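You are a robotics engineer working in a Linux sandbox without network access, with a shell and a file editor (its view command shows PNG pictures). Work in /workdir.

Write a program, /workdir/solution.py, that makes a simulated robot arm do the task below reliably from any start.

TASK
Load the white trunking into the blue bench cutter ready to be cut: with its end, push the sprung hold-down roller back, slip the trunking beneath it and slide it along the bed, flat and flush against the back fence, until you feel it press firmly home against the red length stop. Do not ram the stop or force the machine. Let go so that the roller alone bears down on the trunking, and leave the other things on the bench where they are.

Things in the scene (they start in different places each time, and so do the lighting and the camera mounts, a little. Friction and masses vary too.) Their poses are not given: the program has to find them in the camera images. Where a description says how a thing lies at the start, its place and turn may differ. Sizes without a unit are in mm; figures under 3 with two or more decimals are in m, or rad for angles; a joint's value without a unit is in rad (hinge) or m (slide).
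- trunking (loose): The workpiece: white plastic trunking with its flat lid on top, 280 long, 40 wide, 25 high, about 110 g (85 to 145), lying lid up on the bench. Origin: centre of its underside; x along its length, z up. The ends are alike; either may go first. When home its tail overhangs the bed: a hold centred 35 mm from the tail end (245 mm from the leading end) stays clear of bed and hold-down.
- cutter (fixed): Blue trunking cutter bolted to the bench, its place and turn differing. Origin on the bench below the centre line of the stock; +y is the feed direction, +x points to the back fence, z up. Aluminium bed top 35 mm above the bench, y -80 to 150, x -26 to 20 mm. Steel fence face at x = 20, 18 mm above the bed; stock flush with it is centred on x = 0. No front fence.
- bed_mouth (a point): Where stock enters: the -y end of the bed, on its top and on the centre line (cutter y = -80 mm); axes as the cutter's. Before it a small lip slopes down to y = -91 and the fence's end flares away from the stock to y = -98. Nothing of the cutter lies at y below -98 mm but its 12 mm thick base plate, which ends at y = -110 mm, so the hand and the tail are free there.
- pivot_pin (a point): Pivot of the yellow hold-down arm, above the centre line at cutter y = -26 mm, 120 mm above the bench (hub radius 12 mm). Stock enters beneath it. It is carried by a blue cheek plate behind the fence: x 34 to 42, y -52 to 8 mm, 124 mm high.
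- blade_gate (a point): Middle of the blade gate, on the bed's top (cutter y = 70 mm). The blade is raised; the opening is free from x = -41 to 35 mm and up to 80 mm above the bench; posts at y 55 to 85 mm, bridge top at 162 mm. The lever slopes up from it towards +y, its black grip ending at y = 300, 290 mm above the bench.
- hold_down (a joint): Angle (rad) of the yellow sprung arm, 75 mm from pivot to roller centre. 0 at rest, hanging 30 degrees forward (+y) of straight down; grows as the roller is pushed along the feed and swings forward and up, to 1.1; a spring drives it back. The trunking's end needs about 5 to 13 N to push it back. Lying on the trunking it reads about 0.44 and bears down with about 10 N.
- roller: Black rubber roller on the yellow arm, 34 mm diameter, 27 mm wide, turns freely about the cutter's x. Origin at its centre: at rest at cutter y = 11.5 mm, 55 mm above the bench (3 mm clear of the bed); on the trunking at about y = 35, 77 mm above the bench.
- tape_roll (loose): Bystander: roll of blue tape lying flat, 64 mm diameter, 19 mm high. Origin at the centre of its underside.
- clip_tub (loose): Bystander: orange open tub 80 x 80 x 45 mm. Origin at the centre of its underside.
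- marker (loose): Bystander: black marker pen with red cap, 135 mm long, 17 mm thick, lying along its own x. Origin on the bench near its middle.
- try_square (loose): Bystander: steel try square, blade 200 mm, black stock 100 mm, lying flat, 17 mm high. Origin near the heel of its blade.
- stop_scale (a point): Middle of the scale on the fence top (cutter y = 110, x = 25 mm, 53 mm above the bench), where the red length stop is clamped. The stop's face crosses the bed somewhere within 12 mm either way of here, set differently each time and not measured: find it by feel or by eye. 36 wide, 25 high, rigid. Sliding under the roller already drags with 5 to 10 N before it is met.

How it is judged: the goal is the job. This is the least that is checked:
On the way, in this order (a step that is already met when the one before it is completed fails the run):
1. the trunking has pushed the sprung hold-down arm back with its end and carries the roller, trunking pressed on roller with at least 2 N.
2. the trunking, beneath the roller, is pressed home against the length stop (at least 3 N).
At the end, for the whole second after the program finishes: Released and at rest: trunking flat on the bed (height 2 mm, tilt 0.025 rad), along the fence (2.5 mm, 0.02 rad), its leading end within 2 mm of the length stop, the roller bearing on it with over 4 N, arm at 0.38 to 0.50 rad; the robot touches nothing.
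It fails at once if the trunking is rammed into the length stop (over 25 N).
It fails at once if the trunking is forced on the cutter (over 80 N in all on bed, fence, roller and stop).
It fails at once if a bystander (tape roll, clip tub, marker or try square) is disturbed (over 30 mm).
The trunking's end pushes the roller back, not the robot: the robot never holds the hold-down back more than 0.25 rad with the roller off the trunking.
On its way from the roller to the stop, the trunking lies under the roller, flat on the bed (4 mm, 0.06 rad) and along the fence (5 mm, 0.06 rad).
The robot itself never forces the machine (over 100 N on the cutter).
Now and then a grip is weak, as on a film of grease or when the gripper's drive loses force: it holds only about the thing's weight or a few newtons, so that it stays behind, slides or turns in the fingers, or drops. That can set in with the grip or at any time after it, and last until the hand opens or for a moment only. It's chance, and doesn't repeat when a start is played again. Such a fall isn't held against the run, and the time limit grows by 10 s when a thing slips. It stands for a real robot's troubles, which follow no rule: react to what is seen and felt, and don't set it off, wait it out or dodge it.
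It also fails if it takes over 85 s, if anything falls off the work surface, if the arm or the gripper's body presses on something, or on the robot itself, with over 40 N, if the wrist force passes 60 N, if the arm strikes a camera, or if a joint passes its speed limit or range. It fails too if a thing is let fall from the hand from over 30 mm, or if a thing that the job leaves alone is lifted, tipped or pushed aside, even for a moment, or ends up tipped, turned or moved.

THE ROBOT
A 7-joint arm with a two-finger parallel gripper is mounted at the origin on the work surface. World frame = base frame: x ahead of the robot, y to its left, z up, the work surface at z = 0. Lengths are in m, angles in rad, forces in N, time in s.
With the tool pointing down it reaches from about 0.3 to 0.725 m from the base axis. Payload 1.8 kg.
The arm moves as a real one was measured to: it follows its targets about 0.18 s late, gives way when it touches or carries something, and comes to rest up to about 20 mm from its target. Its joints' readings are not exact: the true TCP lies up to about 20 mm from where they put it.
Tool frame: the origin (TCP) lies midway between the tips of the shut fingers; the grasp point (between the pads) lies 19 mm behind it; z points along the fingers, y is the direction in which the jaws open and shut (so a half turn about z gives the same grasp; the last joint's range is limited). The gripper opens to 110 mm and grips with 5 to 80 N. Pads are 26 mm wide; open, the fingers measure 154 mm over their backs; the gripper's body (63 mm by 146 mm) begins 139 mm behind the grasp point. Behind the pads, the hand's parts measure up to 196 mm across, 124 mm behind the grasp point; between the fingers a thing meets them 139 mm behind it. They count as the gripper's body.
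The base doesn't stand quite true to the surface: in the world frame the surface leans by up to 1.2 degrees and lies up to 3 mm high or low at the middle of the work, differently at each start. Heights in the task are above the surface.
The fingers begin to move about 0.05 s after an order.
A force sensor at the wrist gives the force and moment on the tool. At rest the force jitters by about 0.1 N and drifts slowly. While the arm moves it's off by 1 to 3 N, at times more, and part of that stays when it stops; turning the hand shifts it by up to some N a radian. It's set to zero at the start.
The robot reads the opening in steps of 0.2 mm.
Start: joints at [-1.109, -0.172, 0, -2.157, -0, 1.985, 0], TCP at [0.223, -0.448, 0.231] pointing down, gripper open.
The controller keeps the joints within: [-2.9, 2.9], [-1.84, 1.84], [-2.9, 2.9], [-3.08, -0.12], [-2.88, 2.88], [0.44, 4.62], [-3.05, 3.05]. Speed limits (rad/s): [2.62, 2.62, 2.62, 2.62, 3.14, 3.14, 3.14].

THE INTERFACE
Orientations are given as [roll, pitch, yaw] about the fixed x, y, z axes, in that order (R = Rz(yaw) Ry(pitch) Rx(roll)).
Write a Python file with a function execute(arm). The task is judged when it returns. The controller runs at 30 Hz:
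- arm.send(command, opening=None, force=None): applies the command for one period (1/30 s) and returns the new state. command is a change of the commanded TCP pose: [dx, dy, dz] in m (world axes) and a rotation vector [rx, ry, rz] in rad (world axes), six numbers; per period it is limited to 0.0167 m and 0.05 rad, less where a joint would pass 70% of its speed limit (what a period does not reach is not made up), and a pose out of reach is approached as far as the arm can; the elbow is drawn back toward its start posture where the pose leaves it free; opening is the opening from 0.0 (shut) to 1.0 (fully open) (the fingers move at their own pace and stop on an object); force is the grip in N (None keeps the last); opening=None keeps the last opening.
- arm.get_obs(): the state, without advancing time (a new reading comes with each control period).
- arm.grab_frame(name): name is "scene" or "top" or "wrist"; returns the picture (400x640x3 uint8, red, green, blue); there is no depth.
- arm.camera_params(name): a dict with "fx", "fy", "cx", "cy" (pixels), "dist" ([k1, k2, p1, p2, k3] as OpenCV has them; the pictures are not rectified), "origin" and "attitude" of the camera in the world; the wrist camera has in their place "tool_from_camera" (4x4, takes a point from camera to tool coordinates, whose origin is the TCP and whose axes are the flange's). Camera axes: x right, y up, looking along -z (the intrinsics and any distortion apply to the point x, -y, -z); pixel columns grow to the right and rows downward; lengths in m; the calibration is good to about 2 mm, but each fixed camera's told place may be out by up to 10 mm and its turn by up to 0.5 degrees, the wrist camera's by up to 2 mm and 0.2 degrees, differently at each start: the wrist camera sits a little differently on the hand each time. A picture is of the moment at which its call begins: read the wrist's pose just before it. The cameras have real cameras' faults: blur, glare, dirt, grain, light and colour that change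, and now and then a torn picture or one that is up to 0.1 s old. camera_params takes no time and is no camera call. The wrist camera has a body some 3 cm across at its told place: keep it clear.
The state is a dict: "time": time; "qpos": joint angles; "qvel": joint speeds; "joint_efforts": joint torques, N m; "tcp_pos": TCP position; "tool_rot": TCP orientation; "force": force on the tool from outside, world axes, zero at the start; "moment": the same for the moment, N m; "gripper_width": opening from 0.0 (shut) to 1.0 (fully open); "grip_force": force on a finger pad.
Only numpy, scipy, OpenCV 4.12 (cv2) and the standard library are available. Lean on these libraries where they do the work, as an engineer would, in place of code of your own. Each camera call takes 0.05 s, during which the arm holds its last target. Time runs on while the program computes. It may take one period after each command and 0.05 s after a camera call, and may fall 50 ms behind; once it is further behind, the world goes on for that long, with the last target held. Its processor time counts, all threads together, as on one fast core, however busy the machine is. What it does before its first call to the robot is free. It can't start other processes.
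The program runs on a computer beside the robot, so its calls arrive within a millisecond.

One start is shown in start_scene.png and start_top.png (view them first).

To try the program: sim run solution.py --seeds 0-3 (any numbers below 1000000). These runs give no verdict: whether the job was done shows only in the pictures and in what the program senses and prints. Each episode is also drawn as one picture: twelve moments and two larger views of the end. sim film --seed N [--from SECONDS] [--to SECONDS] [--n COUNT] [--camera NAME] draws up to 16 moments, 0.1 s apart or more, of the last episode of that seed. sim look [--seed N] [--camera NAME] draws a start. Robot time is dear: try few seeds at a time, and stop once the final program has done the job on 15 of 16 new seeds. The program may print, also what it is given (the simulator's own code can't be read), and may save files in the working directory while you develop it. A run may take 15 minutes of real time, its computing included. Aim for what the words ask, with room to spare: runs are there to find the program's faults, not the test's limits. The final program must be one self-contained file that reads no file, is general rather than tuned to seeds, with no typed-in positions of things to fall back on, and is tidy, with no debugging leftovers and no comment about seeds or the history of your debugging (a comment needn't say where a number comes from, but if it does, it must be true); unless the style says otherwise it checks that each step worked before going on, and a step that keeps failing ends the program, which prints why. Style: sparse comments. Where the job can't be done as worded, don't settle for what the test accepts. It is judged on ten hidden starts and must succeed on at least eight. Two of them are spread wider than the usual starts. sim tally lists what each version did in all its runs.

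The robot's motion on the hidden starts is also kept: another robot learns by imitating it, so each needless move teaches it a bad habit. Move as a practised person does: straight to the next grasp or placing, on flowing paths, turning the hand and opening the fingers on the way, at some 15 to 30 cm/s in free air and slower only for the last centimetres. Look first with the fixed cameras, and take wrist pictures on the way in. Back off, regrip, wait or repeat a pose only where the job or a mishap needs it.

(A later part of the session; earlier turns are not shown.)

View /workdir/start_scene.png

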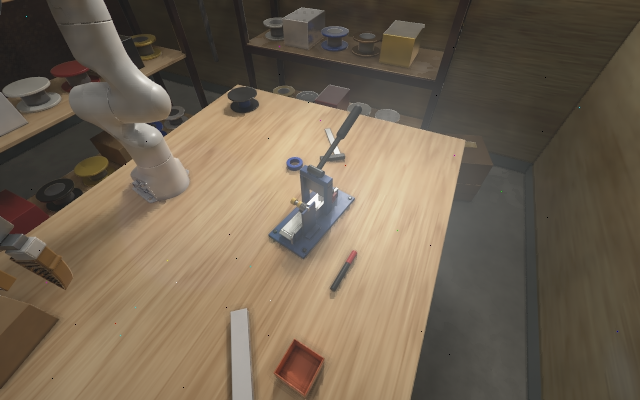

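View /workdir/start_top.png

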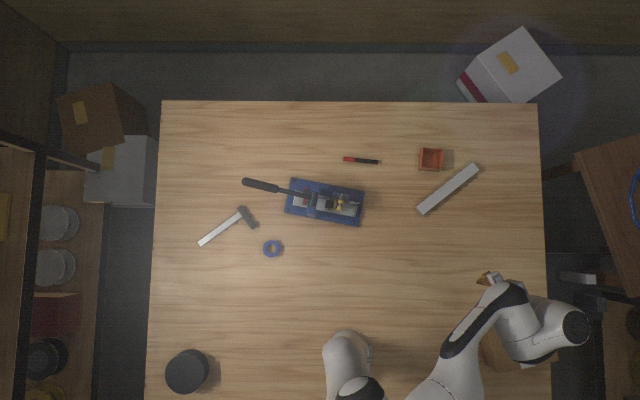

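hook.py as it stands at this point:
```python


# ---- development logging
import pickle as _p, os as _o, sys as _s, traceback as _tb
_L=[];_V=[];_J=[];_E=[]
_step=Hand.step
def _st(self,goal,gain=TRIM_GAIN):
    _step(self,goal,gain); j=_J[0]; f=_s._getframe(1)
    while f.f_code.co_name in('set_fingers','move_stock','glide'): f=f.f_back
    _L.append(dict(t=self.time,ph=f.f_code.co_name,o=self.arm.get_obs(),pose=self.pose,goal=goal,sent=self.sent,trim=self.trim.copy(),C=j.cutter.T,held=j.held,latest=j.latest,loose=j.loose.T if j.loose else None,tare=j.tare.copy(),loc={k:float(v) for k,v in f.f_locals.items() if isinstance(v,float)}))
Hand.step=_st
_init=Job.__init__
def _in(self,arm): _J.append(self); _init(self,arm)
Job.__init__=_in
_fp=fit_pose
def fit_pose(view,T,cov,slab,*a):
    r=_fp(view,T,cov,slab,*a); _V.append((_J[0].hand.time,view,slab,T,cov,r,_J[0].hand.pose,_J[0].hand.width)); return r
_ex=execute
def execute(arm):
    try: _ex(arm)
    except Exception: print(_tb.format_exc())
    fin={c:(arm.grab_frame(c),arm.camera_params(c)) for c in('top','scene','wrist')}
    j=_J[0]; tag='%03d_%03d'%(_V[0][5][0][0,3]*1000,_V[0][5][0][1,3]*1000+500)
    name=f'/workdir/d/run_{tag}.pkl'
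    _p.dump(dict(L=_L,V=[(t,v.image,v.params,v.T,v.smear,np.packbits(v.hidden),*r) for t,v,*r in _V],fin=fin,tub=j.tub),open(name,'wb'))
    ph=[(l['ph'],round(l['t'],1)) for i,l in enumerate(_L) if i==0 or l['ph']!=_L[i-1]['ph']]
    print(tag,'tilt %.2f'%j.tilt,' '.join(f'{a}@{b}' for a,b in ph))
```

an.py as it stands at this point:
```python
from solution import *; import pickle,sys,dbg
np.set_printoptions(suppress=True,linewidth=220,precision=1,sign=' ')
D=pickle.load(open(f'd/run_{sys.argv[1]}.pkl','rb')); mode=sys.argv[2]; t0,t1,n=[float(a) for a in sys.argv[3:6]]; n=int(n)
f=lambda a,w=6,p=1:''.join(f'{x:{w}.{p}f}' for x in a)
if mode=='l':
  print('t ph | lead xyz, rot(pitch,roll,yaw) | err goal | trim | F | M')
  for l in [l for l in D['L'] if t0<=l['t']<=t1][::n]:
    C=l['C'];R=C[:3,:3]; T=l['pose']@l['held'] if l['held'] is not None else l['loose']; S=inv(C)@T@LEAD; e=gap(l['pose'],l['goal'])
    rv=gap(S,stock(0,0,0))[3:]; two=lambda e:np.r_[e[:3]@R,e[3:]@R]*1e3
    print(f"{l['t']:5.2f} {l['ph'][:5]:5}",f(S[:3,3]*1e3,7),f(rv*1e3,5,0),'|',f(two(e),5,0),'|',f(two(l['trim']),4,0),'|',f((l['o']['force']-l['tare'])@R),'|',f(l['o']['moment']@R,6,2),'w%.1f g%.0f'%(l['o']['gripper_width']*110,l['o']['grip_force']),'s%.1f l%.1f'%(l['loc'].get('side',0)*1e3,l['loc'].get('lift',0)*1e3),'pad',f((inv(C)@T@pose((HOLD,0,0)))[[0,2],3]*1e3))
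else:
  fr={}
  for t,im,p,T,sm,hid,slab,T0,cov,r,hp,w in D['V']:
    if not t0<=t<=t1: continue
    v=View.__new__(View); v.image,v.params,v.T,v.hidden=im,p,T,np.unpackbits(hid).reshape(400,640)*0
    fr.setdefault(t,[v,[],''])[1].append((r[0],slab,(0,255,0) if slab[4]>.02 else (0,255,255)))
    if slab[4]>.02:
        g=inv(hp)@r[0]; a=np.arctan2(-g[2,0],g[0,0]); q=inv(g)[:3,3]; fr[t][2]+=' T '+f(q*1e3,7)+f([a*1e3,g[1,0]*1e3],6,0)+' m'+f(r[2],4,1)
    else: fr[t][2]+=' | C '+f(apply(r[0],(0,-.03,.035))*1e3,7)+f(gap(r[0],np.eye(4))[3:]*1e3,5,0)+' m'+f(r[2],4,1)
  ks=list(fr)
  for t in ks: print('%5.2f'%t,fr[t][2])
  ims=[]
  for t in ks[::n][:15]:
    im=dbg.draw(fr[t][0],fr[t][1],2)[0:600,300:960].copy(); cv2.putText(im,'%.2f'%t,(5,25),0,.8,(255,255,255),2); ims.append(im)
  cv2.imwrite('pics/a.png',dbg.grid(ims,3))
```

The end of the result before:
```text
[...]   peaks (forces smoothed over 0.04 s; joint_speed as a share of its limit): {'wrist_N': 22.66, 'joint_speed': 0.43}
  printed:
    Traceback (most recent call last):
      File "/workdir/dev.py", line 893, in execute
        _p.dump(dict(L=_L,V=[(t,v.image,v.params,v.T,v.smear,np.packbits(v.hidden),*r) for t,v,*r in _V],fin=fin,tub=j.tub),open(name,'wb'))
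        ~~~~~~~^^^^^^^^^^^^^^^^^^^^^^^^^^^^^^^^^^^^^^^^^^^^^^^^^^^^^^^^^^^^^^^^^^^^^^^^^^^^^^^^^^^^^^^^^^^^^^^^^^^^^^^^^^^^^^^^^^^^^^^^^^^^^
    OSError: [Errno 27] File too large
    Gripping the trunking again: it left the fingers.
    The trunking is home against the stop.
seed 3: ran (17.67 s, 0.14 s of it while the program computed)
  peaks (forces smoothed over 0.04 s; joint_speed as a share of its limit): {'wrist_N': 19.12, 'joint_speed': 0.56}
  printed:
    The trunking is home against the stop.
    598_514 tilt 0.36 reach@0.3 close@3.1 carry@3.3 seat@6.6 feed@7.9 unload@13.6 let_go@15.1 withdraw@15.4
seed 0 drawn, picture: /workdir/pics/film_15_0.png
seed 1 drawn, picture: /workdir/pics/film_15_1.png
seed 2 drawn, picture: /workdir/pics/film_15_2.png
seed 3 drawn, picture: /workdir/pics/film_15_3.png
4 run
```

```bash
cd /workdir; python3 - <<'E'
s=open('hook.py').read()
s=s.replace("[(t,v.image,v.params","[(t,enc(v.image),v.params").replace("    j=_J[0]; tag=","    _c={}\n    def enc(im):\n        if id(im) not in _c: _c[id(im)]=cv2.imencode('.png',im,[16,1])[1]\n        return _c[id(im)]\n    j=_J[0]; tag=")
s=s.replace("_V.append((_J[0].hand.time,view,","_V.append((_J[0].hand.time,copy.copy(view),")
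open('hook.py','w').write(s)
s=open('an.py').read()
s=s.replace("=im,p,T,np","=(im if im.ndim==3 else cv2.imdecode(im,1)),p,T,np")
open('an.py','w').write(s)
E
ls -la d/run*; python3 an.py 598_514 l 6 20 4; python3 an.py 598_514 v 5.5 20 5 | cut -c1-150; python3 an.py 552_742 v 0 9 3
```

View /workdir/pics/a.png

```text
-rw-r--r-- 1 agent agent 46030029 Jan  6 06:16 d/run_536_579.pkl
-rw-r--r-- 1 agent agent 59464808 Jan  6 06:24 d/run_537_579.pkl
-rw-r--r-- 1 agent agent 67108864 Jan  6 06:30 d/run_546_547.pkl
-rw-r--r-- 1 agent agent 59449522 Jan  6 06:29 d/run_552_742.pkl
-rw-r--r-- 1 agent agent 60379986 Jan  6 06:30 d/run_598_514.pkl
-rw-r--r-- 1 agent agent 67108864 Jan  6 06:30 d/run_599_637.pkl
t ph | lead xyz, rot(pitch,roll,yaw) | err goal | trim | F | M
 6.08 carry    -4.1 -126.4   76.7     5   -7 -314 |   -28   -3    1    1   -8 -134 |   -1  -0   6  -2  -6   1 |   -0.5  -0.8  -1.0 |  -1.12  0.49  0.04 w37.2 g60 s0.0 l0.0 pad  -80.5  75.1
 6.26 carry    -6.5 -100.6   85.4    16    8 -189 |   -22   -2    2    8   -5 -108 |   -1  -1   6  -2  -6   2 |   -0.6   0.9  -0.8 |  -1.11  0.32  0.01 w37.2 g60 s0.0 l0.0 pad  -52.9  81.7
 6.44 carry    -3.9  -88.3   82.6    13   12  -94 |   -16   -0    3   10    1  -77 |   -2  -1   6  -3  -5   2 |   -0.2  -0.2  -1.1 |  -1.14  0.18  0.01 w37.2 g60 s0.0 l0.0 pad  -27.2  79.5
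 6.62 seat      0.2  -83.5   75.2     7    6  -39 |    -3    2   -1    1   -7  -43 |   -3  -2   6  -3  -3   3 |    0.3   0.5  -0.9 |  -1.13  0.05 -0.00 w37.2 g60 s0.0 l0.0 pad   -9.4  73.5
 6.81 seat     -0.4  -84.6   71.0     5    9  -20 |     1   -2   -4    5   -1  -23 |   -5  -3   8  -2  -0   8 |   -0.5  -0.8   0.0 |  -1.20  0.08  0.03 w37.2 g60 s0.0 l0.0 pad   -5.5  69.7
 6.99 seat     -3.7  -85.8   68.7     1   14  -12 |    -1  -10   -3   15    7  -14 |   -5  -2  10  -2  -1  16 |   -0.1  -0.3  -0.0 |  -1.22  0.14  0.07 w37.2 g60 s0.0 l0.0 pad   -6.6  68.6
 7.17 seat     -5.0  -81.5   66.5    -4   15    0 |     1  -14   -1   27    9   -1 |   -6   1  12  -7  -4  18 |   -0.3  -0.2  -0.3 |  -1.18  0.10  0.02 w37.2 g60 s0.0 l0.0 pad   -4.9  67.4
 7.36 seat     -4.0  -73.1   60.3   -19    5   11 |     4  -15    1   30    1   10 |   -7   3  13 -13  -5  16 |    0.1  -0.4  -0.2 |  -1.17  0.04  0.01 w37.2 g60 s0.0 l0.0 pad   -1.2  64.9
 7.54 seat     -6.0  -60.7   51.8   -41   -2   23 |     5  -11    2   23   -4   23 |   -8   4  13 -17  -3   9 |    0.6  -0.2  -0.1 |  -1.05  0.07  0.02 w37.2 g60 s0.0 l0.0 pad   -0.2  61.9
 7.72 seat     -8.7  -48.3   45.0   -58   -1   23 |     3   -5    3   17   -2   23 |   -9   4  14 -19  -1   0 |    0.1  -0.5  -0.1 |  -0.95  0.10  0.02 w37.2 g60 s0.0 l0.0 pad   -2.9  59.3
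 7.91 seat    -10.5  -40.6   40.5   -68    2   16 |    -1   -0    2   11    2   16 |   -9   3  13 -21  -1  -9 |   -0.2  -0.1   0.0 |  -0.91  0.13  0.03 w37.2 g60 s0.0 l0.0 pad   -6.7  57.3
 8.09 feed    -10.8  -38.5   38.7   -72    4    7 |    -4   -2    3    7    4    8 |   -8   1  13 -24  -2 -15 |   -0.1  -0.5   0.5 |  -0.83  0.17  0.07 w37.2 g60 s0.0 l0.0 pad   -8.9  56.5
 8.28 feed     -8.5  -36.2   37.8   -74    4   -2 |    -6   -6    2    4    4    7 |   -6   1  12 -27  -3 -17 |   -0.7  -0.6   0.9 |  -0.79  0.26  0.14 w37.2 g60 s0.0 l0.0 pad   -9.0  56.1
 8.46 feed     -2.3  -30.2   37.1   -75    2  -13 |    -5   -6    2    2    2    5 |   -4   2  11 -29  -4 -17 |   -0.4  -0.7   1.0 |  -0.73  0.28  0.15 w37.2 g60 s0.0 l0.0 pad   -5.4  55.5
 8.64 feed      2.8  -23.2   36.1   -75    1  -18 |    -2   -5    1   -1    1    2 |   -4   2  10 -30  -5 -15 |   -0.7  -1.0   1.3 |  -0.79  0.43  0.35 w37.2 g60 s0.3 l0.0 pad   -1.6  54.6
 8.82 feed      2.5  -18.1   35.4   -74    2  -15 |    -2   -6    1   -1    2    4 |   -3   2  10 -30  -5 -16 |   -1.1  -1.4   1.3 |  -0.77  0.48  0.33 w37.2 g60 s0.9 l0.0 pad   -1.3  53.6
 9.01 feed      2.6  -13.2   35.1   -72    2  -15 |    -2   -7    0   -1    2    5 |   -3   2   9 -31  -6 -18 |   -0.8  -1.9   1.4 |  -0.81  0.55  0.40 w37.2 g60 s1.0 l0.0 pad   -1.0  52.8
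 9.19 feed      2.8   -7.2   34.8   -71    2  -14 |    -2   -7    0   -1    2    5 |   -2   3   9 -31  -7 -21 |   -1.3  -1.9   1.9 |  -0.81  0.64  0.47 w37.2 g60 s1.0 l0.0 pad   -0.7  52.2
 9.38 feed      3.0   -6.9   32.3   -80   -0  -15 |    -2  -13    0  -11    0    5 |   -1   5   9 -26  -7 -24 |   -1.8  -5.1   2.2 |  -1.63  0.82  0.61 w37.2 g60 s1.0 l0.0 pad   -0.7  51.9
 9.56 feed      3.2   -7.0   31.8   -85   -3  -17 |    -2  -14    1  -16   -2    3 |   -0  10   9 -17  -6 -26 |   -1.7  -7.5   3.0 |  -2.22  0.92  0.70 w37.2 g60 s1.0 l0.0 pad   -1.1  52.8
 9.74 feed      3.3   -7.0   32.0   -88   -3  -18 |    -2  -14    2  -19   -3    2 |    1  17   8  -5  -4 -27 |   -2.0  -9.0   2.9 |  -2.76  0.97  0.76 w37.2 g60 s1.0 l0.0 pad   -1.3  53.7
 9.93 feed      3.3   -6.0   31.7   -87   -2  -18 |    -2  -13    1  -18   -2    1 |    2  23   7   7  -2 -27 |   -2.0  -9.9   3.2 |  -2.99  1.01  0.78 w37.2 g60 s1.0 l0.0 pad   -1.3  53.2
10.11 feed      3.3   -1.3   31.8   -82    1  -17 |    -2  -12    0  -14    1    3 |    3  29   7  16  -2 -29 |   -2.3 -10.3   2.7 |  -3.28  1.03  0.83 w37.2 g60 s1.0 l0.0 pad   -0.9  52.1
10.29 feed      3.6    4.7   31.0   -78    2  -15 |    -1  -12   -1  -11    2    4 |    4  33   7  22  -2 -31 |   -2.5 -12.2   3.2 |  -3.59  1.13  0.97 w37.2 g60 s1.0 l0.0 pad   -0.2  50.2
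10.47 feed      3.4   11.3   30.5   -74    3  -14 |    -1  -12    0  -19    3    5 |    4  36   8  28  -4 -34 |   -2.6 -12.2   3.0 |  -3.62  1.07  0.93 w37.2 g60 s1.0 l0.0 pad   -0.1  48.7
10.66 feed      4.0   21.5   32.1   -58    5  -18 |    -1   -9    8  -44    5    1 |    5  38   8  35  -6 -35 |   -2.8 -11.4   2.8 |  -3.60  1.23  1.15 w37.2 g60 s1.0 l0.0 pad   -0.5  46.4
10.84 feed      3.8   37.9   34.5   -22   11  -30 |    -4   -2    5  -22   11  -10 |    5  37   7  38  -8 -34 |   -3.0  -7.6   1.5 |  -2.70  1.14  1.15 w37.2 g60 s1.0 l0.0 pad   -3.6  39.9
11.03 feed      4.0   47.4   36.6    -6   11  -28 |    -4   -1    3   -7   11   -9 |    7  35   7  38 -13 -29 |   -4.3 -10.4   9.3 |  -2.85  1.60  1.43 w37.2 g60 s1.0 l0.3 pad   -3.0  38.2
11.21 feed      4.0   53.8   38.2     0   10  -21 |    -2   -2    2    0   10   -1 |    8  32   6  38 -18 -27 |   -3.2  -9.4   6.9 |  -2.99  1.51  1.43 w37.2 g60 s1.0 l1.1 pad   -1.3  38.1
11.39 feed      4.1   58.8   39.0     4    8  -16 |    -1   -6    1    3    7    3 |    8  31   5  36 -23 -28 |   -3.9 -10.1   7.1 |  -3.06  1.69  1.58 w37.2 g60 s1.0 l1.9 pad    0.1  38.2
11.57 feed      4.2   62.5   38.8     3    2  -14 |    -0  -10    0    3    2    6 |    8  31   4  34 -25 -31 |   -4.2 -10.0   7.3 |  -3.14  1.76  1.63 w37.2 g60 s1.0 l2.9 pad    0.6  38.0
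11.76 feed      4.1   69.7   39.1     3   -4  -12 |     0  -11   -1    3   -5    8 |    8  32   4  33 -24 -35 |   -3.9 -10.7   6.8 |  -3.29  1.83  1.50 w37.2 g60 s1.0 l4.0 pad    1.0  38.3
11.94 feed      3.6   77.2   39.1     2   -9   -9 |     0   -9   -1    2  -10   11 |    8  33   4  32 -20 -40 |   -3.5 -10.3   6.6 |  -3.35  1.79  1.28 w37.2 g60 s1.0 l5.1 pad    1.4  38.5
12.12 feed      3.8   85.4   39.5     4   -8  -10 |     0   -5   -2    4   -8    9 |    8  34   4  30 -14 -45 |   -3.3  -9.5   6.0 |  -3.13  1.61  1.33 w37.2 g60 s1.0 l6.0 pad    1.2  38.5
12.31 feed      3.7   93.8   39.8     6   -2  -12 |    -0   -1   -3    5   -2    8 |    8  33   5  28 -12 -50 |   -3.7  -8.9   5.3 |  -3.07  1.58  1.35 w37.2 g60 s1.0 l6.7 pad    0.8  38.4
12.49 feed      3.7   98.7   39.6     5    2  -15 |    -1    1   -4    5    2    5 |    8  31   6  25 -12 -53 |   -3.3  -8.4   4.1 |  -3.02  1.55  1.36 w37.2 g60 s1.0 l7.2 pad    0.1  38.3
12.68 feed      4.0   98.9   38.8     2    1  -16 |    -1   -2   -4    2    0    3 |    8  30   7  23 -13 -55 |   -3.3  -9.7   3.1 |  -3.46  1.55  1.52 w37.2 g60 s1.0 l7.4 pad    0.0  38.2
12.86 feed      4.3   99.0   38.1    -0   -1  -17 |    -1   -5   -4   -0   -1    3 |    9  30   9  23 -12 -57 |   -3.8 -11.0   2.2 |  -3.96  1.71  1.66 w37.2 g60 s1.0 l7.4 pad    0.0  38.2
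13.04 feed      4.5   99.1   37.5    -3   -3  -18 |    -1   -8   -4   -3   -3    2 |    9  33  11  24 -10 -58 |   -4.2 -12.9   1.3 |  -4.65  1.86  1.83 w37.2 g60 s1.0 l7.4 pad    0.0  38.2
13.22 feed      4.9   99.2   36.8    -6   -5  -19 |    -1  -11   -4   -6   -5    0 |    9  36  13  27  -8 -59 |   -4.8 -15.5   0.4 |  -5.50  2.07  2.03 w37.2 g60 s1.0 l7.4 pad    0.0  38.2
13.41 feed      4.9   99.1   36.1    -9   -5  -20 |    -1  -11   -4   -9   -5   -0 |   10  41  15  32  -4 -59 |   -4.7 -17.1  -0.8 |  -6.04  2.04  2.04 w37.2 g60 s0.9 l7.4 pad   -0.0  38.2
13.59 unloa     5.0   99.1   35.5   -12   -4  -20 |     0   -0    0    1   -0    0 |    8  42  17  33  -1 -54 |   -4.9 -18.7  -1.6 |  -6.61  2.05  2.11 w37.2 g60 s0.0 l0.0 pad    0.1  38.4
13.72 unloa     4.2   98.3   34.8   -14   -3  -20 |    -1   -1   -0   -1    1    0 |    1  26  16  11  -0 -33 |   -2.8 -11.3  -0.8 |  -4.18  1.32  1.47 w37.2 g60 s0.0 l0.0 pad   -0.6  38.1
13.86 unloa     3.9   98.1   34.7   -14   -2  -20 |    -1   -1   -0   -1    1   -0 |   -2  19  15   2  -0 -25 |   -2.0  -8.9  -0.7 |  -3.37  1.10  1.25 w37.2 g60 s0.0 l0.0 pad   -1.0  38.1
13.99 unloa     3.4   97.8   34.7   -14   -2  -20 |    -2   -1   -0   -2    2   -0 |   -4  14  15  -5  -1 -19 |   -0.9  -6.7  -0.7 |  -2.77  0.79  0.91 w37.2 g60 s0.0 l0.0 pad   -1.6  38.2
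14.12 unloa     3.3   97.7   34.7   -14   -2  -21 |    -2   -1   -0   -2    2   -1 |   -5  11  14 -10  -2 -15 |   -0.4  -5.3  -0.9 |  -2.38  0.65  0.75 w37.2 g60 s0.0 l0.0 pad   -1.8  38.2
14.26 unloa     3.1   97.6   34.6   -14   -1  -21 |    -2   -1   -0   -2    2   -1 |   -6   9  14 -13  -2 -13 |   -0.1  -4.5  -0.9 |  -2.12  0.56  0.69 w37.2 g60 s0.0 l0.0 pad   -2.0  38.1
14.39 unloa     3.1   97.6   34.6   -14   -1  -21 |    -2   -2   -0   -2    2   -1 |   -6   7  14 -15  -3 -11 |    0.0  -3.9  -0.8 |  -1.92  0.52  0.65 w37.2 g60 s0.0 l0.0 pad   -2.0  38.1
14.53 unloa     3.1   97.5   34.6   -14   -1  -21 |    -2   -2   -0   -2    2   -1 |   -7   6  14 -17  -3 -10 |    0.3  -3.5  -0.9 |  -1.76  0.47  0.63 w37.2 g60 s0.0 l0.0 pad   -2.1  38.1
14.66 unloa     3.1   97.5   34.6   -14   -1  -21 |    -2   -2   -0   -2    3   -1 |   -7   5  14 -17  -3  -9 |    0.2  -3.2  -0.8 |  -1.70  0.47  0.61 w37.2 g60 s0.0 l0.0 pad   -2.1  38.0
14.79 unloa     3.0   97.5   34.6   -14   -1  -21 |    -2   -2   -0   -2    2   -1 |   -7   5  14 -18  -3  -8 |    0.2  -3.0  -0.8 |  -1.63  0.44  0.59 w37.2 g60 s0.0 l0.0 pad   -2.1  38.0
14.93 unloa     3.1   97.5   34.6   -14   -1  -21 |    -2   -2   -0   -2    2   -1 |   -7   5  14 -18  -3  -8 |    0.3  -3.0  -0.8 |  -1.60  0.44  0.58 w37.2 g60 s0.0 l0.0 pad   -2.1  38.1
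15.06 let_g     1.3   97.5   40.8    11   -1  -15 |    -2   -2   -0   -2    2   -1 |   -7   5  14 -19  -4  -8 |    0.3  -2.9  -0.7 |  -1.57  0.43  0.56 w37.2 g60 s0.0 l0.0 pad   -2.4  38.0
15.19 let_g     1.3   97.5   40.8    11   -1  -15 |    -2   -1    0   -2    2    1 |   -7   5  14 -19  -4  -8 |    0.4  -0.3   1.1 |  -0.83  0.15  0.02 w65.6 g0 s0.0 l0.0 pad   -2.4  38.0
15.32 let_g     1.3   97.5   40.8    11   -1  -15 |    -1    1    2   -4   -0    4 |   -7   5  14 -19  -4  -8 |    0.1  -0.1   1.2 |  -0.76  0.15  0.04 w73.6 g0 s0.0 l0.0 pad   -2.4  38.0
15.51 withd     2.0   98.4   40.8    12   -1  -14 |    -1    5   -4   -4   -1    5 |   -7   4  13 -16  -3 -11 |    0.2  -0.4   1.0 |  -0.79  0.17  0.03 w74.1 g0 s0.0 l0.0 pad   -1.6  37.8
15.64 withd     2.0   98.4   40.8    12   -1  -14 |    -0    9  -18   -7   -4    4 |   -7   3  13 -14  -2 -13 |    0.6   0.3   0.8 |  -0.74  0.20  0.06 w74.1 g0 s0.0 l0.0 pad   -1.6  37.8
15.78 withd     2.0   98.4   40.8    12   -1  -14 |    -0   11  -30  -11   -7    1 |   -7   2  14 -10   1 -13 |    0.3   0.1  -0.3 |  -0.81  0.21  0.03 w74.1 g0 s0.0 l0.0 pad   -1.6  37.8
15.91 withd     2.0   98.4   40.8    12   -1  -14 |    -2   12  -31   -7   -4   -0 |   -6   2  15  -9   2 -13 |    0.2   0.1   0.0 |  -0.77  0.22  0.03 w74.1 g0 s0.0 l0.0 pad   -1.6  37.8
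16.04 withd     2.0   98.4   40.8    12   -1  -14 |    -2    9  -21   -3   -7   -1 |   -6   2  15  -8   2 -13 |   -0.6  -0.8   1.0 |  -0.79  0.20  0.03 w74.1 g0 s0.0 l0.0 pad   -1.6  37.8
16.18 withd     2.0   98.4   40.8    12   -1  -14 |    -1    4   -5   -2  -11   -3 |   -6   2  14  -8   4 -13 |    0.3  -1.1   1.6 |  -0.77  0.22  0.03 w74.1 g0 s0.0 l0.0 pad   -1.6  37.8
 5.62  T  -105.0   -1.3    9.1   399    -1 m 1.0 0.0 1.0 1.0 | C   590.0  -22.2   29.0  -15  -16   74 m 1.0 0.0 0.0 1.0
 5.81  T  -105.0   -1.2    9.1   379    -2 m 1.0 0.0 1.0 1.0 | C   594.7  -24.3   27.8  -15   -2   59 m 1.0 0.0 0.0 1.0
 5.99  T  -105.1   -1.2    9.1   374    -3 m 1.0 0.0 1.0 1.0 | C   596.4  -25.0   27.0  -16  -13   64 m 1.0 0.0 0.0 1.0
 6.17  T  -105.3   -1.3    9.0   368    -4 m 1.0 0.0 1.0 1.0 | C   598.1  -23.4   25.0  -17  -16   63 m 1.0 1.0 0.0 1.0
 6.36  T  -105.3   -1.4    9.0   365    -5 m 1.0 0.0 1.0 1.0 | C   599.5  -23.2   25.0  -18  -25   61 m 1.0 1.0 0.0 1.0
 6.54  T  -105.4   -1.4    9.0   367    -6 m 1.0 0.0 1.0 1.0 | C   600.5  -22.8   25.1  -20  -29   59 m 1.0 1.0 0.0 1.0
 6.72  T  -105.3   -1.3    9.0   363    -5 m 1.0 0.0 1.0 1.0 | C   600.9  -22.7   25.0  -21  -31   58 m 1.0 1.0 0.0 1.0
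 6.91  T  -105.3   -1.3    9.0   362    -6 m 1.0 0.0 1.0 1.0 | C   600.8  -22.7   25.0  -22  -32   58 m 1.0 1.0 0.0 1.0
 7.09  T  -105.3   -1.4    9.0   367    -5 m 1.0 0.0 1.0 1.0 | C   600.9  -22.6   25.2  -23  -34   58 m 1.0 1.0 0.0 1.0
 7.28  T  -105.3   -1.3    9.0   362    -6 m 1.0 0.0 1.0 1.0 | C   601.1  -22.5   25.4  -23  -34   58 m 1.0 1.0 0.0 1.0
 7.46  T  -105.4   -1.3    9.0   358    -6 m 1.0 0.0 1.0 1.0 | C   601.4  -22.2   25.9  -24  -36   57 m 1.0 1.0 0.0 1.0
 7.64  T  -105.5   -1.4    9.0   356    -6 m 1.0 0.0 1.0 1.0 | C   601.8  -21.8   26.6  -23  -37   58 m 0.9 1.0 0.0 1.0
 7.83  T  -105.5   -1.4    9.0   354    -6 m 1.0 0.0 1.0 1.0 | C   602.0  -21.4   27.2  -23  -37   58 m 0.9 1.0 0.0 1.0
 8.01  T  -105.4   -1.4    9.0   354    -7 m 1.0 0.0 1.0 1.0 | C   601.8  -20.8   27.6  -22  -38   58 m 0.9 1.0 0.0 1.0
 8.19  T  -105.4   -1.4    9.0   348    -6 m 1.0 0.0 1.0 1.0 | C   602.0  -21.0   27.7  -23  -39   58 m 1.0 1.0 0.0 1.0
 8.38  T  -105.4   -1.4    9.0   342    -6 m 1.0 0.0 1.0 1.0 | C   602.1  -21.0   28.0  -22  -39   58 m 0.9 1.0 0.0 1.0
 8.56  T  -105.4   -1.4    9.0   342    -6 m 1.0 0.0 1.0 1.0 | C   602.3  -21.1   28.2  -23  -40   58 m 1.0 1.0 0.0 1.0
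 8.74  T  -105.4   -1.5    9.0   342    -5 m 1.0 0.0 1.0 1.0 | C   602.7  -20.9   28.4  -23  -41   57 m 1.0 1.0 0.0 1.0
 8.93  T  -105.3   -1.5    9.0   341    -5 m 1.0 0.0 1.0 1.0 | C   602.8  -20.8   28.6  -24  -42   57 m 1.0 1.0 0.0 1.0
 9.11  T  -105.3   -1.5    9.0   341    -5 m 1.0 0.0 1.0 1.0 | C   603.0  -20.8   28.8  -24  -43   56 m 1.0 1.0 0.0 1.0
 9.29  T  -105.3   -1.6    9.0   341    -4 m 1.0 0.0 1.0 1.0 | C   603.1  -20.5   29.0  -25  -43   56 m 1.0 1.0 0.0 1.0
 9.47  T  -105.3   -1.6    9.0   341    -2 m 1.0 0.0 1.0 1.0 | C   603.1  -20.3   29.3  -25  -44   56 m 1.0 1.0 0.0 1.0
 9.66  T  -105.3   -1.6    9.0   341    -2 m 1.0 0.0 1.0 1.0 | C   603.2  -20.2   29.4  -25  -45   56 m 1.0 1.0 0.0 1.0
 9.84  T  -105.3   -1.6    9.0   341    -1 m 1.0 0.0 1.0 1.0 | C   603.2  -20.1   29.6  -25  -45   55 m 1.0 1.0 0.0 1.0
10.03  T  -105.3   -1.6    9.0   340    -1 m 1.0 0.0 1.0 1.0 | C   603.2  -20.0   29.7  -26  -46   55 m 1.0 1.0 0.0 1.0
10.21  T  -105.3   -1.6    9.0   340    -0 m 1.0 0.0 1.0 1.0 | C   603.4  -19.8   29.8  -26  -46   55 m 1.0 1.0 0.0 1.0
10.39  T  -105.2   -1.6    9.0   340    -0 m 1.0 0.0 1.0 1.0 | C   603.5  -19.7   30.0  -26  -46   55 m 1.0 1.0 0.0 1.0
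10.57  T  -105.2   -1.6    9.0   340    -1 m 1.0 0.0 1.0 1.0 | C   603.6  -19.6   30.1  -26  -46   55 m 1.0 1.0 0.0 1.0
10.76  T  -105.2   -1.6    9.0   340    -0 m 1.0 0.0 1.0 1.0 | C   603.8  -19.6   30.4  -27  -47   55 m 0.9 1.0 0.0 1.0
10.94  T  -105.2   -1.6    9.0   340    -0 m 1.0 0.0 1.0 1.0 | C   604.0  -19.5   30.5  -27  -47   54 m 1.0 1.0 0.0 1.0
11.12  T  -105.2   -1.6    9.0   340    -0 m 1.0 0.0 1.0 1.0 | C   604.1  -18.6   30.8  -27  -47   54 m 1.0 1.0 0.0 1.0
11.31  T  -105.2   -1.6    9.0   340    -0 m 1.0 0.0 1.0 1.0 | C   604.3  -19.0   30.7  -28  -48   54 m 0.9 1.0 0.0 1.0
11.49  T  -105.2   -1.6    9.0   340     0 m 1.0 0.0 1.0 1.0 | C   604.5  -18.1   31.0  -28  -48   54 m 1.0 1.0 0.0 1.0
11.68  T  -105.2   -1.6    9.0   340     0 m 1.0 0.0 1.0 1.0 | C   604.6  -18.6   31.0  -28  -48   53 m 1.0 1.0 0.0 1.0
11.86  T  -105.3   -1.5    9.0   340    -0 m 1.0 0.0 1.0 1.0 | C   604.7  -18.0   31.3  -28  -48   53 m 1.0 1.0 0.0 1.0
12.04  T  -105.3   -1.5    9.0   340    -0 m 1.0 0.0 1.0 1.0 | C   604.8  -17.6   31.5  -28  -49   53 m 1.0 1.0 0.0 1.0
12.22  T  -105.3   -1.5    9.0   340    -0 m 1.0 0.0 1.0 1.0 | C   605.1  -17.4   31.8  -29  -49   52 m 1.0 1.0 0.0 1.0
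12.41  T  -105.3   -1.4    9.0   340    -0 m 1.0 0.0 1.0 1.0 | C   605.3  -17.4   32.0  -29  -49   52 m 1.0 1.0 0.0 1.0
12.59  T  -105.3   -1.4    9.0   340     0 m 1.0 0.0 1.0 1.0 | C   605.4  -17.4   32.2  -29  -49   52 m 1.0 1.0 0.0 1.0
12.78  T  -105.3   -1.5    9.0   340     0 m 1.0 0.0 1.0 1.0 | C   605.4  -17.3   32.3  -29  -49   52 m 1.0 1.0 0.0 1.0
12.96  T  -105.3   -1.5    9.0   340     0 m 1.0 0.0 1.0 1.0 | C   605.5  -17.3   32.5  -29  -49   52 m 1.0 1.0 0.0 1.0
13.14  T  -105.2   -1.5    9.0   340     1 m 1.0 0.0 1.0 1.0 | C   605.5  -17.3   32.6  -29  -50   52 m 1.0 1.0 0.0 1.0
13.32  T  -105.2   -1.6    9.0   340     1 m 1.0 0.0 1.0 1.0 | C   605.6  -17.1   32.7  -29  -50   52 m 1.0 1.0 0.0 1.0
13.51  T  -105.2   -1.6    9.0   340     1 m 1.0 0.0 1.0 1.0 | C   605.6  -16.9   32.9  -29  -50   51 m 1.0 1.0 0.0 1.0
15.36  T  -103.0   -2.0   11.7   337    -4 m 1.0 0.0 1.0 1.0 | C   605.6  -17.1   33.0  -29  -50   52 m 0.9 1.0 0.0 1.0
 0.15  | C   559.5  213.5   35.1    0    0  225 m 1.0 1.0 1.0 1.0 T   125.3  415.3  228.3  3136  -386 m 1.0 1.0 1.0 1.0
 0.31  T  -151.0 -399.1  231.2   -16   399 m 0.0 0.8 1.0 0.0 | C   559.5  213.5   35.1    0    0  225 m 0.0 0.0 0.0 0.0
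 0.59  T  -150.3 -395.4  231.3   -18   388 m 1.0 1.0 1.0 1.0 | C   559.5  213.5   35.1    0    0  225 m 0.0 0.0 0.0 0.0
 0.88  T  -142.7 -360.5  217.4     6   339 m 1.0 1.0 1.0 1.0 | C   559.5  213.5   35.1    0    0  225 m 0.0 0.0 0.0 0.0
 1.16  T  -136.5 -304.2  201.5    61   289 m 1.0 1.0 1.0 1.0 | C   559.5  213.5   35.1    0    0  225 m 0.0 0.0 0.0 0.0
 1.44  T  -132.0 -238.9  180.2   127   231 m 0.0 1.0 1.0 1.0 | C   559.5  213.5   35.1    0    0  225 m 0.0 0.0 0.0 0.0
 1.73  T  -123.7 -168.7  146.7   195   169 m 1.0 1.0 1.0 0.8 | C   559.5  213.5   35.1    0    0  225 m 0.0 0.0 0.0 0.0
 2.01  T  -120.5 -107.1  129.0   261   106 m 1.0 1.0 1.0 0.0 | C   559.5  213.5   35.1    0    0  225 m 0.0 0.0 0.0 0.0
 2.29  T  -115.1  -57.7  111.5   319    55 m 1.0 1.0 1.0 0.0 | C   559.5  213.5   35.1    0    0  225 m 0.0 0.0 0.0 0.0
 2.58  T  -117.0  -22.1   87.1   357    21 m 1.0 1.0 1.0 1.0 | C   559.5  213.5   35.1    0    0  225 m 0.0 0.0 0.0 0.0
 2.86  T  -114.2  -12.7   66.4   364    13 m 1.0 1.0 1.0 1.0 | C   559.5  213.5   35.1    0    0  225 m 0.0 0.0 0.0 0.0
 3.14  T  -106.6  -11.5   47.8   365     9 m 1.0 1.0 1.0 1.0 | C   559.5  213.5   35.1    0    0  225 m 0.0 0.0 0.0 0.0
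 3.42  T  -104.6   -6.0   26.7   361     6 m 1.0 0.0 1.0 1.0 | C   559.5  213.5   35.1    0    0  225 m 0.0 0.0 0.0 0.0
 3.71  T  -105.9   -0.5   13.2   356     1 m 1.0 0.0 1.0 1.0 | C   559.5  213.5   35.1    0    0  225 m 0.0 0.0 0.0 0.0
 4.09  T  -105.5   -2.2    9.7   387    -8 m 1.0 0.0 1.0 1.0
 4.28  T  -105.4   -2.5    9.7   378   -11 m 1.0 0.0 1.0 1.0 | C   559.5  213.5   35.1    0    0  225 m 0.0 0.0 0.0 0.0
 4.46  T  -105.5   -2.5    9.6   375   -11 m 1.0 0.0 1.0 1.0 | C   559.5  213.5   35.1    0    0  225 m 0.0 0.0 0.0 0.0
 4.64  T  -105.4   -2.5    9.7   377   -12 m 1.0 0.0 1.0 1.0 | C   559.5  213.5   35.1    0    0  225 m 0.0 0.0 0.0 0.0
 4.83  T  -105.5   -2.5    9.6   374   -12 m 1.0 0.0 1.0 1.0 | C   559.5  213.5   35.1    0    0  225 m 0.0 0.0 0.0 0.0
 5.01  T  -105.4   -2.5    9.7   377   -12 m 1.0 0.0 1.0 1.0 | C   559.5  213.5   35.1    0    0  225 m 0.0 0.0 0.0 0.0
 5.19  T  -105.5   -2.6    9.6   376   -12 m 1.0 0.0 1.0 1.0 | C   570.0  208.7   37.0   -2  -13  237 m 1.0 1.0 0.0 0.0
 5.38  T  -105.6   -2.6    9.6   374   -12 m 1.0 0.0 1.0 1.0 | C   561.5  209.6   34.6   -3  -18  249 m 1.0 1.0 0.0 0.0
 5.56  T  -105.6   -2.6    9.6   367   -13 m 1.0 0.0 1.0 1.0 | C   569.7  203.2   38.4   -9   -5  239 m 1.0 1.0 0.0 1.0
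 5.74  T  -105.7   -2.6    9.6   367   -13 m 1.0 0.0 1.0 1.0 | C   568.1  201.5   36.6  -16   -5  242 m 1.0 1.0 0.0 1.0
 5.92  T  -105.7   -2.7    9.6   372   -12 m 1.0 0.0 1.0 1.0 | C   567.5  199.6   34.1  -22   -4  241 m 0.9 1.0 0.0 1.0
 6.11  T  -105.7   -2.7    9.6   366   -11 m 1.0 0.0 1.0 1.0 | C   565.2  198.0   31.3  -26   -3  244 m 1.0 1.0 0.0 1.0
 6.29  T  -105.8   -2.9    9.6   357   -13 m 1.0 0.0 1.0 1.0 | C   562.5  195.8   29.6  -30    0  250 m 1.0 0.0 0.0 1.0
 6.47  T  -105.8   -3.0    9.6   360   -14 m 1.0 0.0 1.0 1.0 | C   562.1  194.0   26.7  -30    1  250 m 1.0 0.0 0.0 1.0
 6.66  T  -105.7   -3.1    9.6   364   -14 m 1.0 0.0 1.0 1.0 | C   561.6  192.1   23.7  -31    2  248 m 0.9 0.0 0.0 1.0
 6.84  T  -105.7   -3.1    9.6   367   -13 m 1.0 0.0 1.0 1.0 | C   562.1  189.6   21.3  -32    4  242 m 0.9 0.0 0.0 1.0
 7.03  T  -105.8   -3.1    9.6   365   -13 m 1.0 0.0 1.0 1.0 | C   561.8  188.8   21.7  -32    6  242 m 1.0 0.0 0.0 1.0
 7.21  T  -105.9   -3.0    9.6   356   -13 m 1.0 0.0 1.0 1.0 | C   562.3  189.1   23.0  -31    3  245 m 1.0 0.0 0.0 1.0
 7.39  T  -106.0   -3.0    9.6   349   -14 m 1.0 0.0 1.0 1.0 | C   563.8  188.9   23.8  -30    1  245 m 1.0 0.0 0.0 1.0
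 7.58  T  -106.1   -3.1    9.6   342   -16 m 1.0 0.0 0.9 1.0 | C   566.0  187.4   26.1  -29    2  242 m 1.0 1.0 0.0 1.0
 7.76  T  -106.0   -3.2    9.6   340   -16 m 1.0 0.0 1.0 1.0 | C   567.6  186.7   27.2  -28    5  239 m 1.0 1.0 0.0 1.0
 7.94  T  -106.1   -3.1    9.6   342   -16 m 1.0 0.0 1.0 1.0 | C   568.4  186.2   27.3  -29    6  237 m 1.0 1.0 0.0 1.0
 8.12  T  -106.1   -2.9    9.6   346   -15 m 1.0 0.0 1.0 1.0 | C   568.5  186.1   27.3  -29    6  236 m 1.0 1.0 0.0 1.0
 8.31  T  -106.1   -2.8    9.6   347   -14 m 1.0 0.0 1.0 1.0 | C   568.9  186.3   27.2  -29    7  236 m 1.0 1.0 0.0 1.0
 8.49  T  -106.2   -2.8    9.6   351   -14 m 1.0 0.0 1.0 1.0 | C   569.2  186.5   27.2  -29    8  236 m 1.0 1.0 0.0 1.0
 8.68  T  -106.2   -2.7    9.6   353   -13 m 1.0 0.0 1.0 1.0 | C   569.5  186.7   27.3  -30    8  235 m 1.0 1.0 0.0 1.0
 8.86  T  -106.2   -2.7    9.6   353   -13 m 1.0 0.0 1.0 1.0 | C   570.0  186.6   27.3  -30    7  235 m 1.0 1.0 0.0 1.0
```

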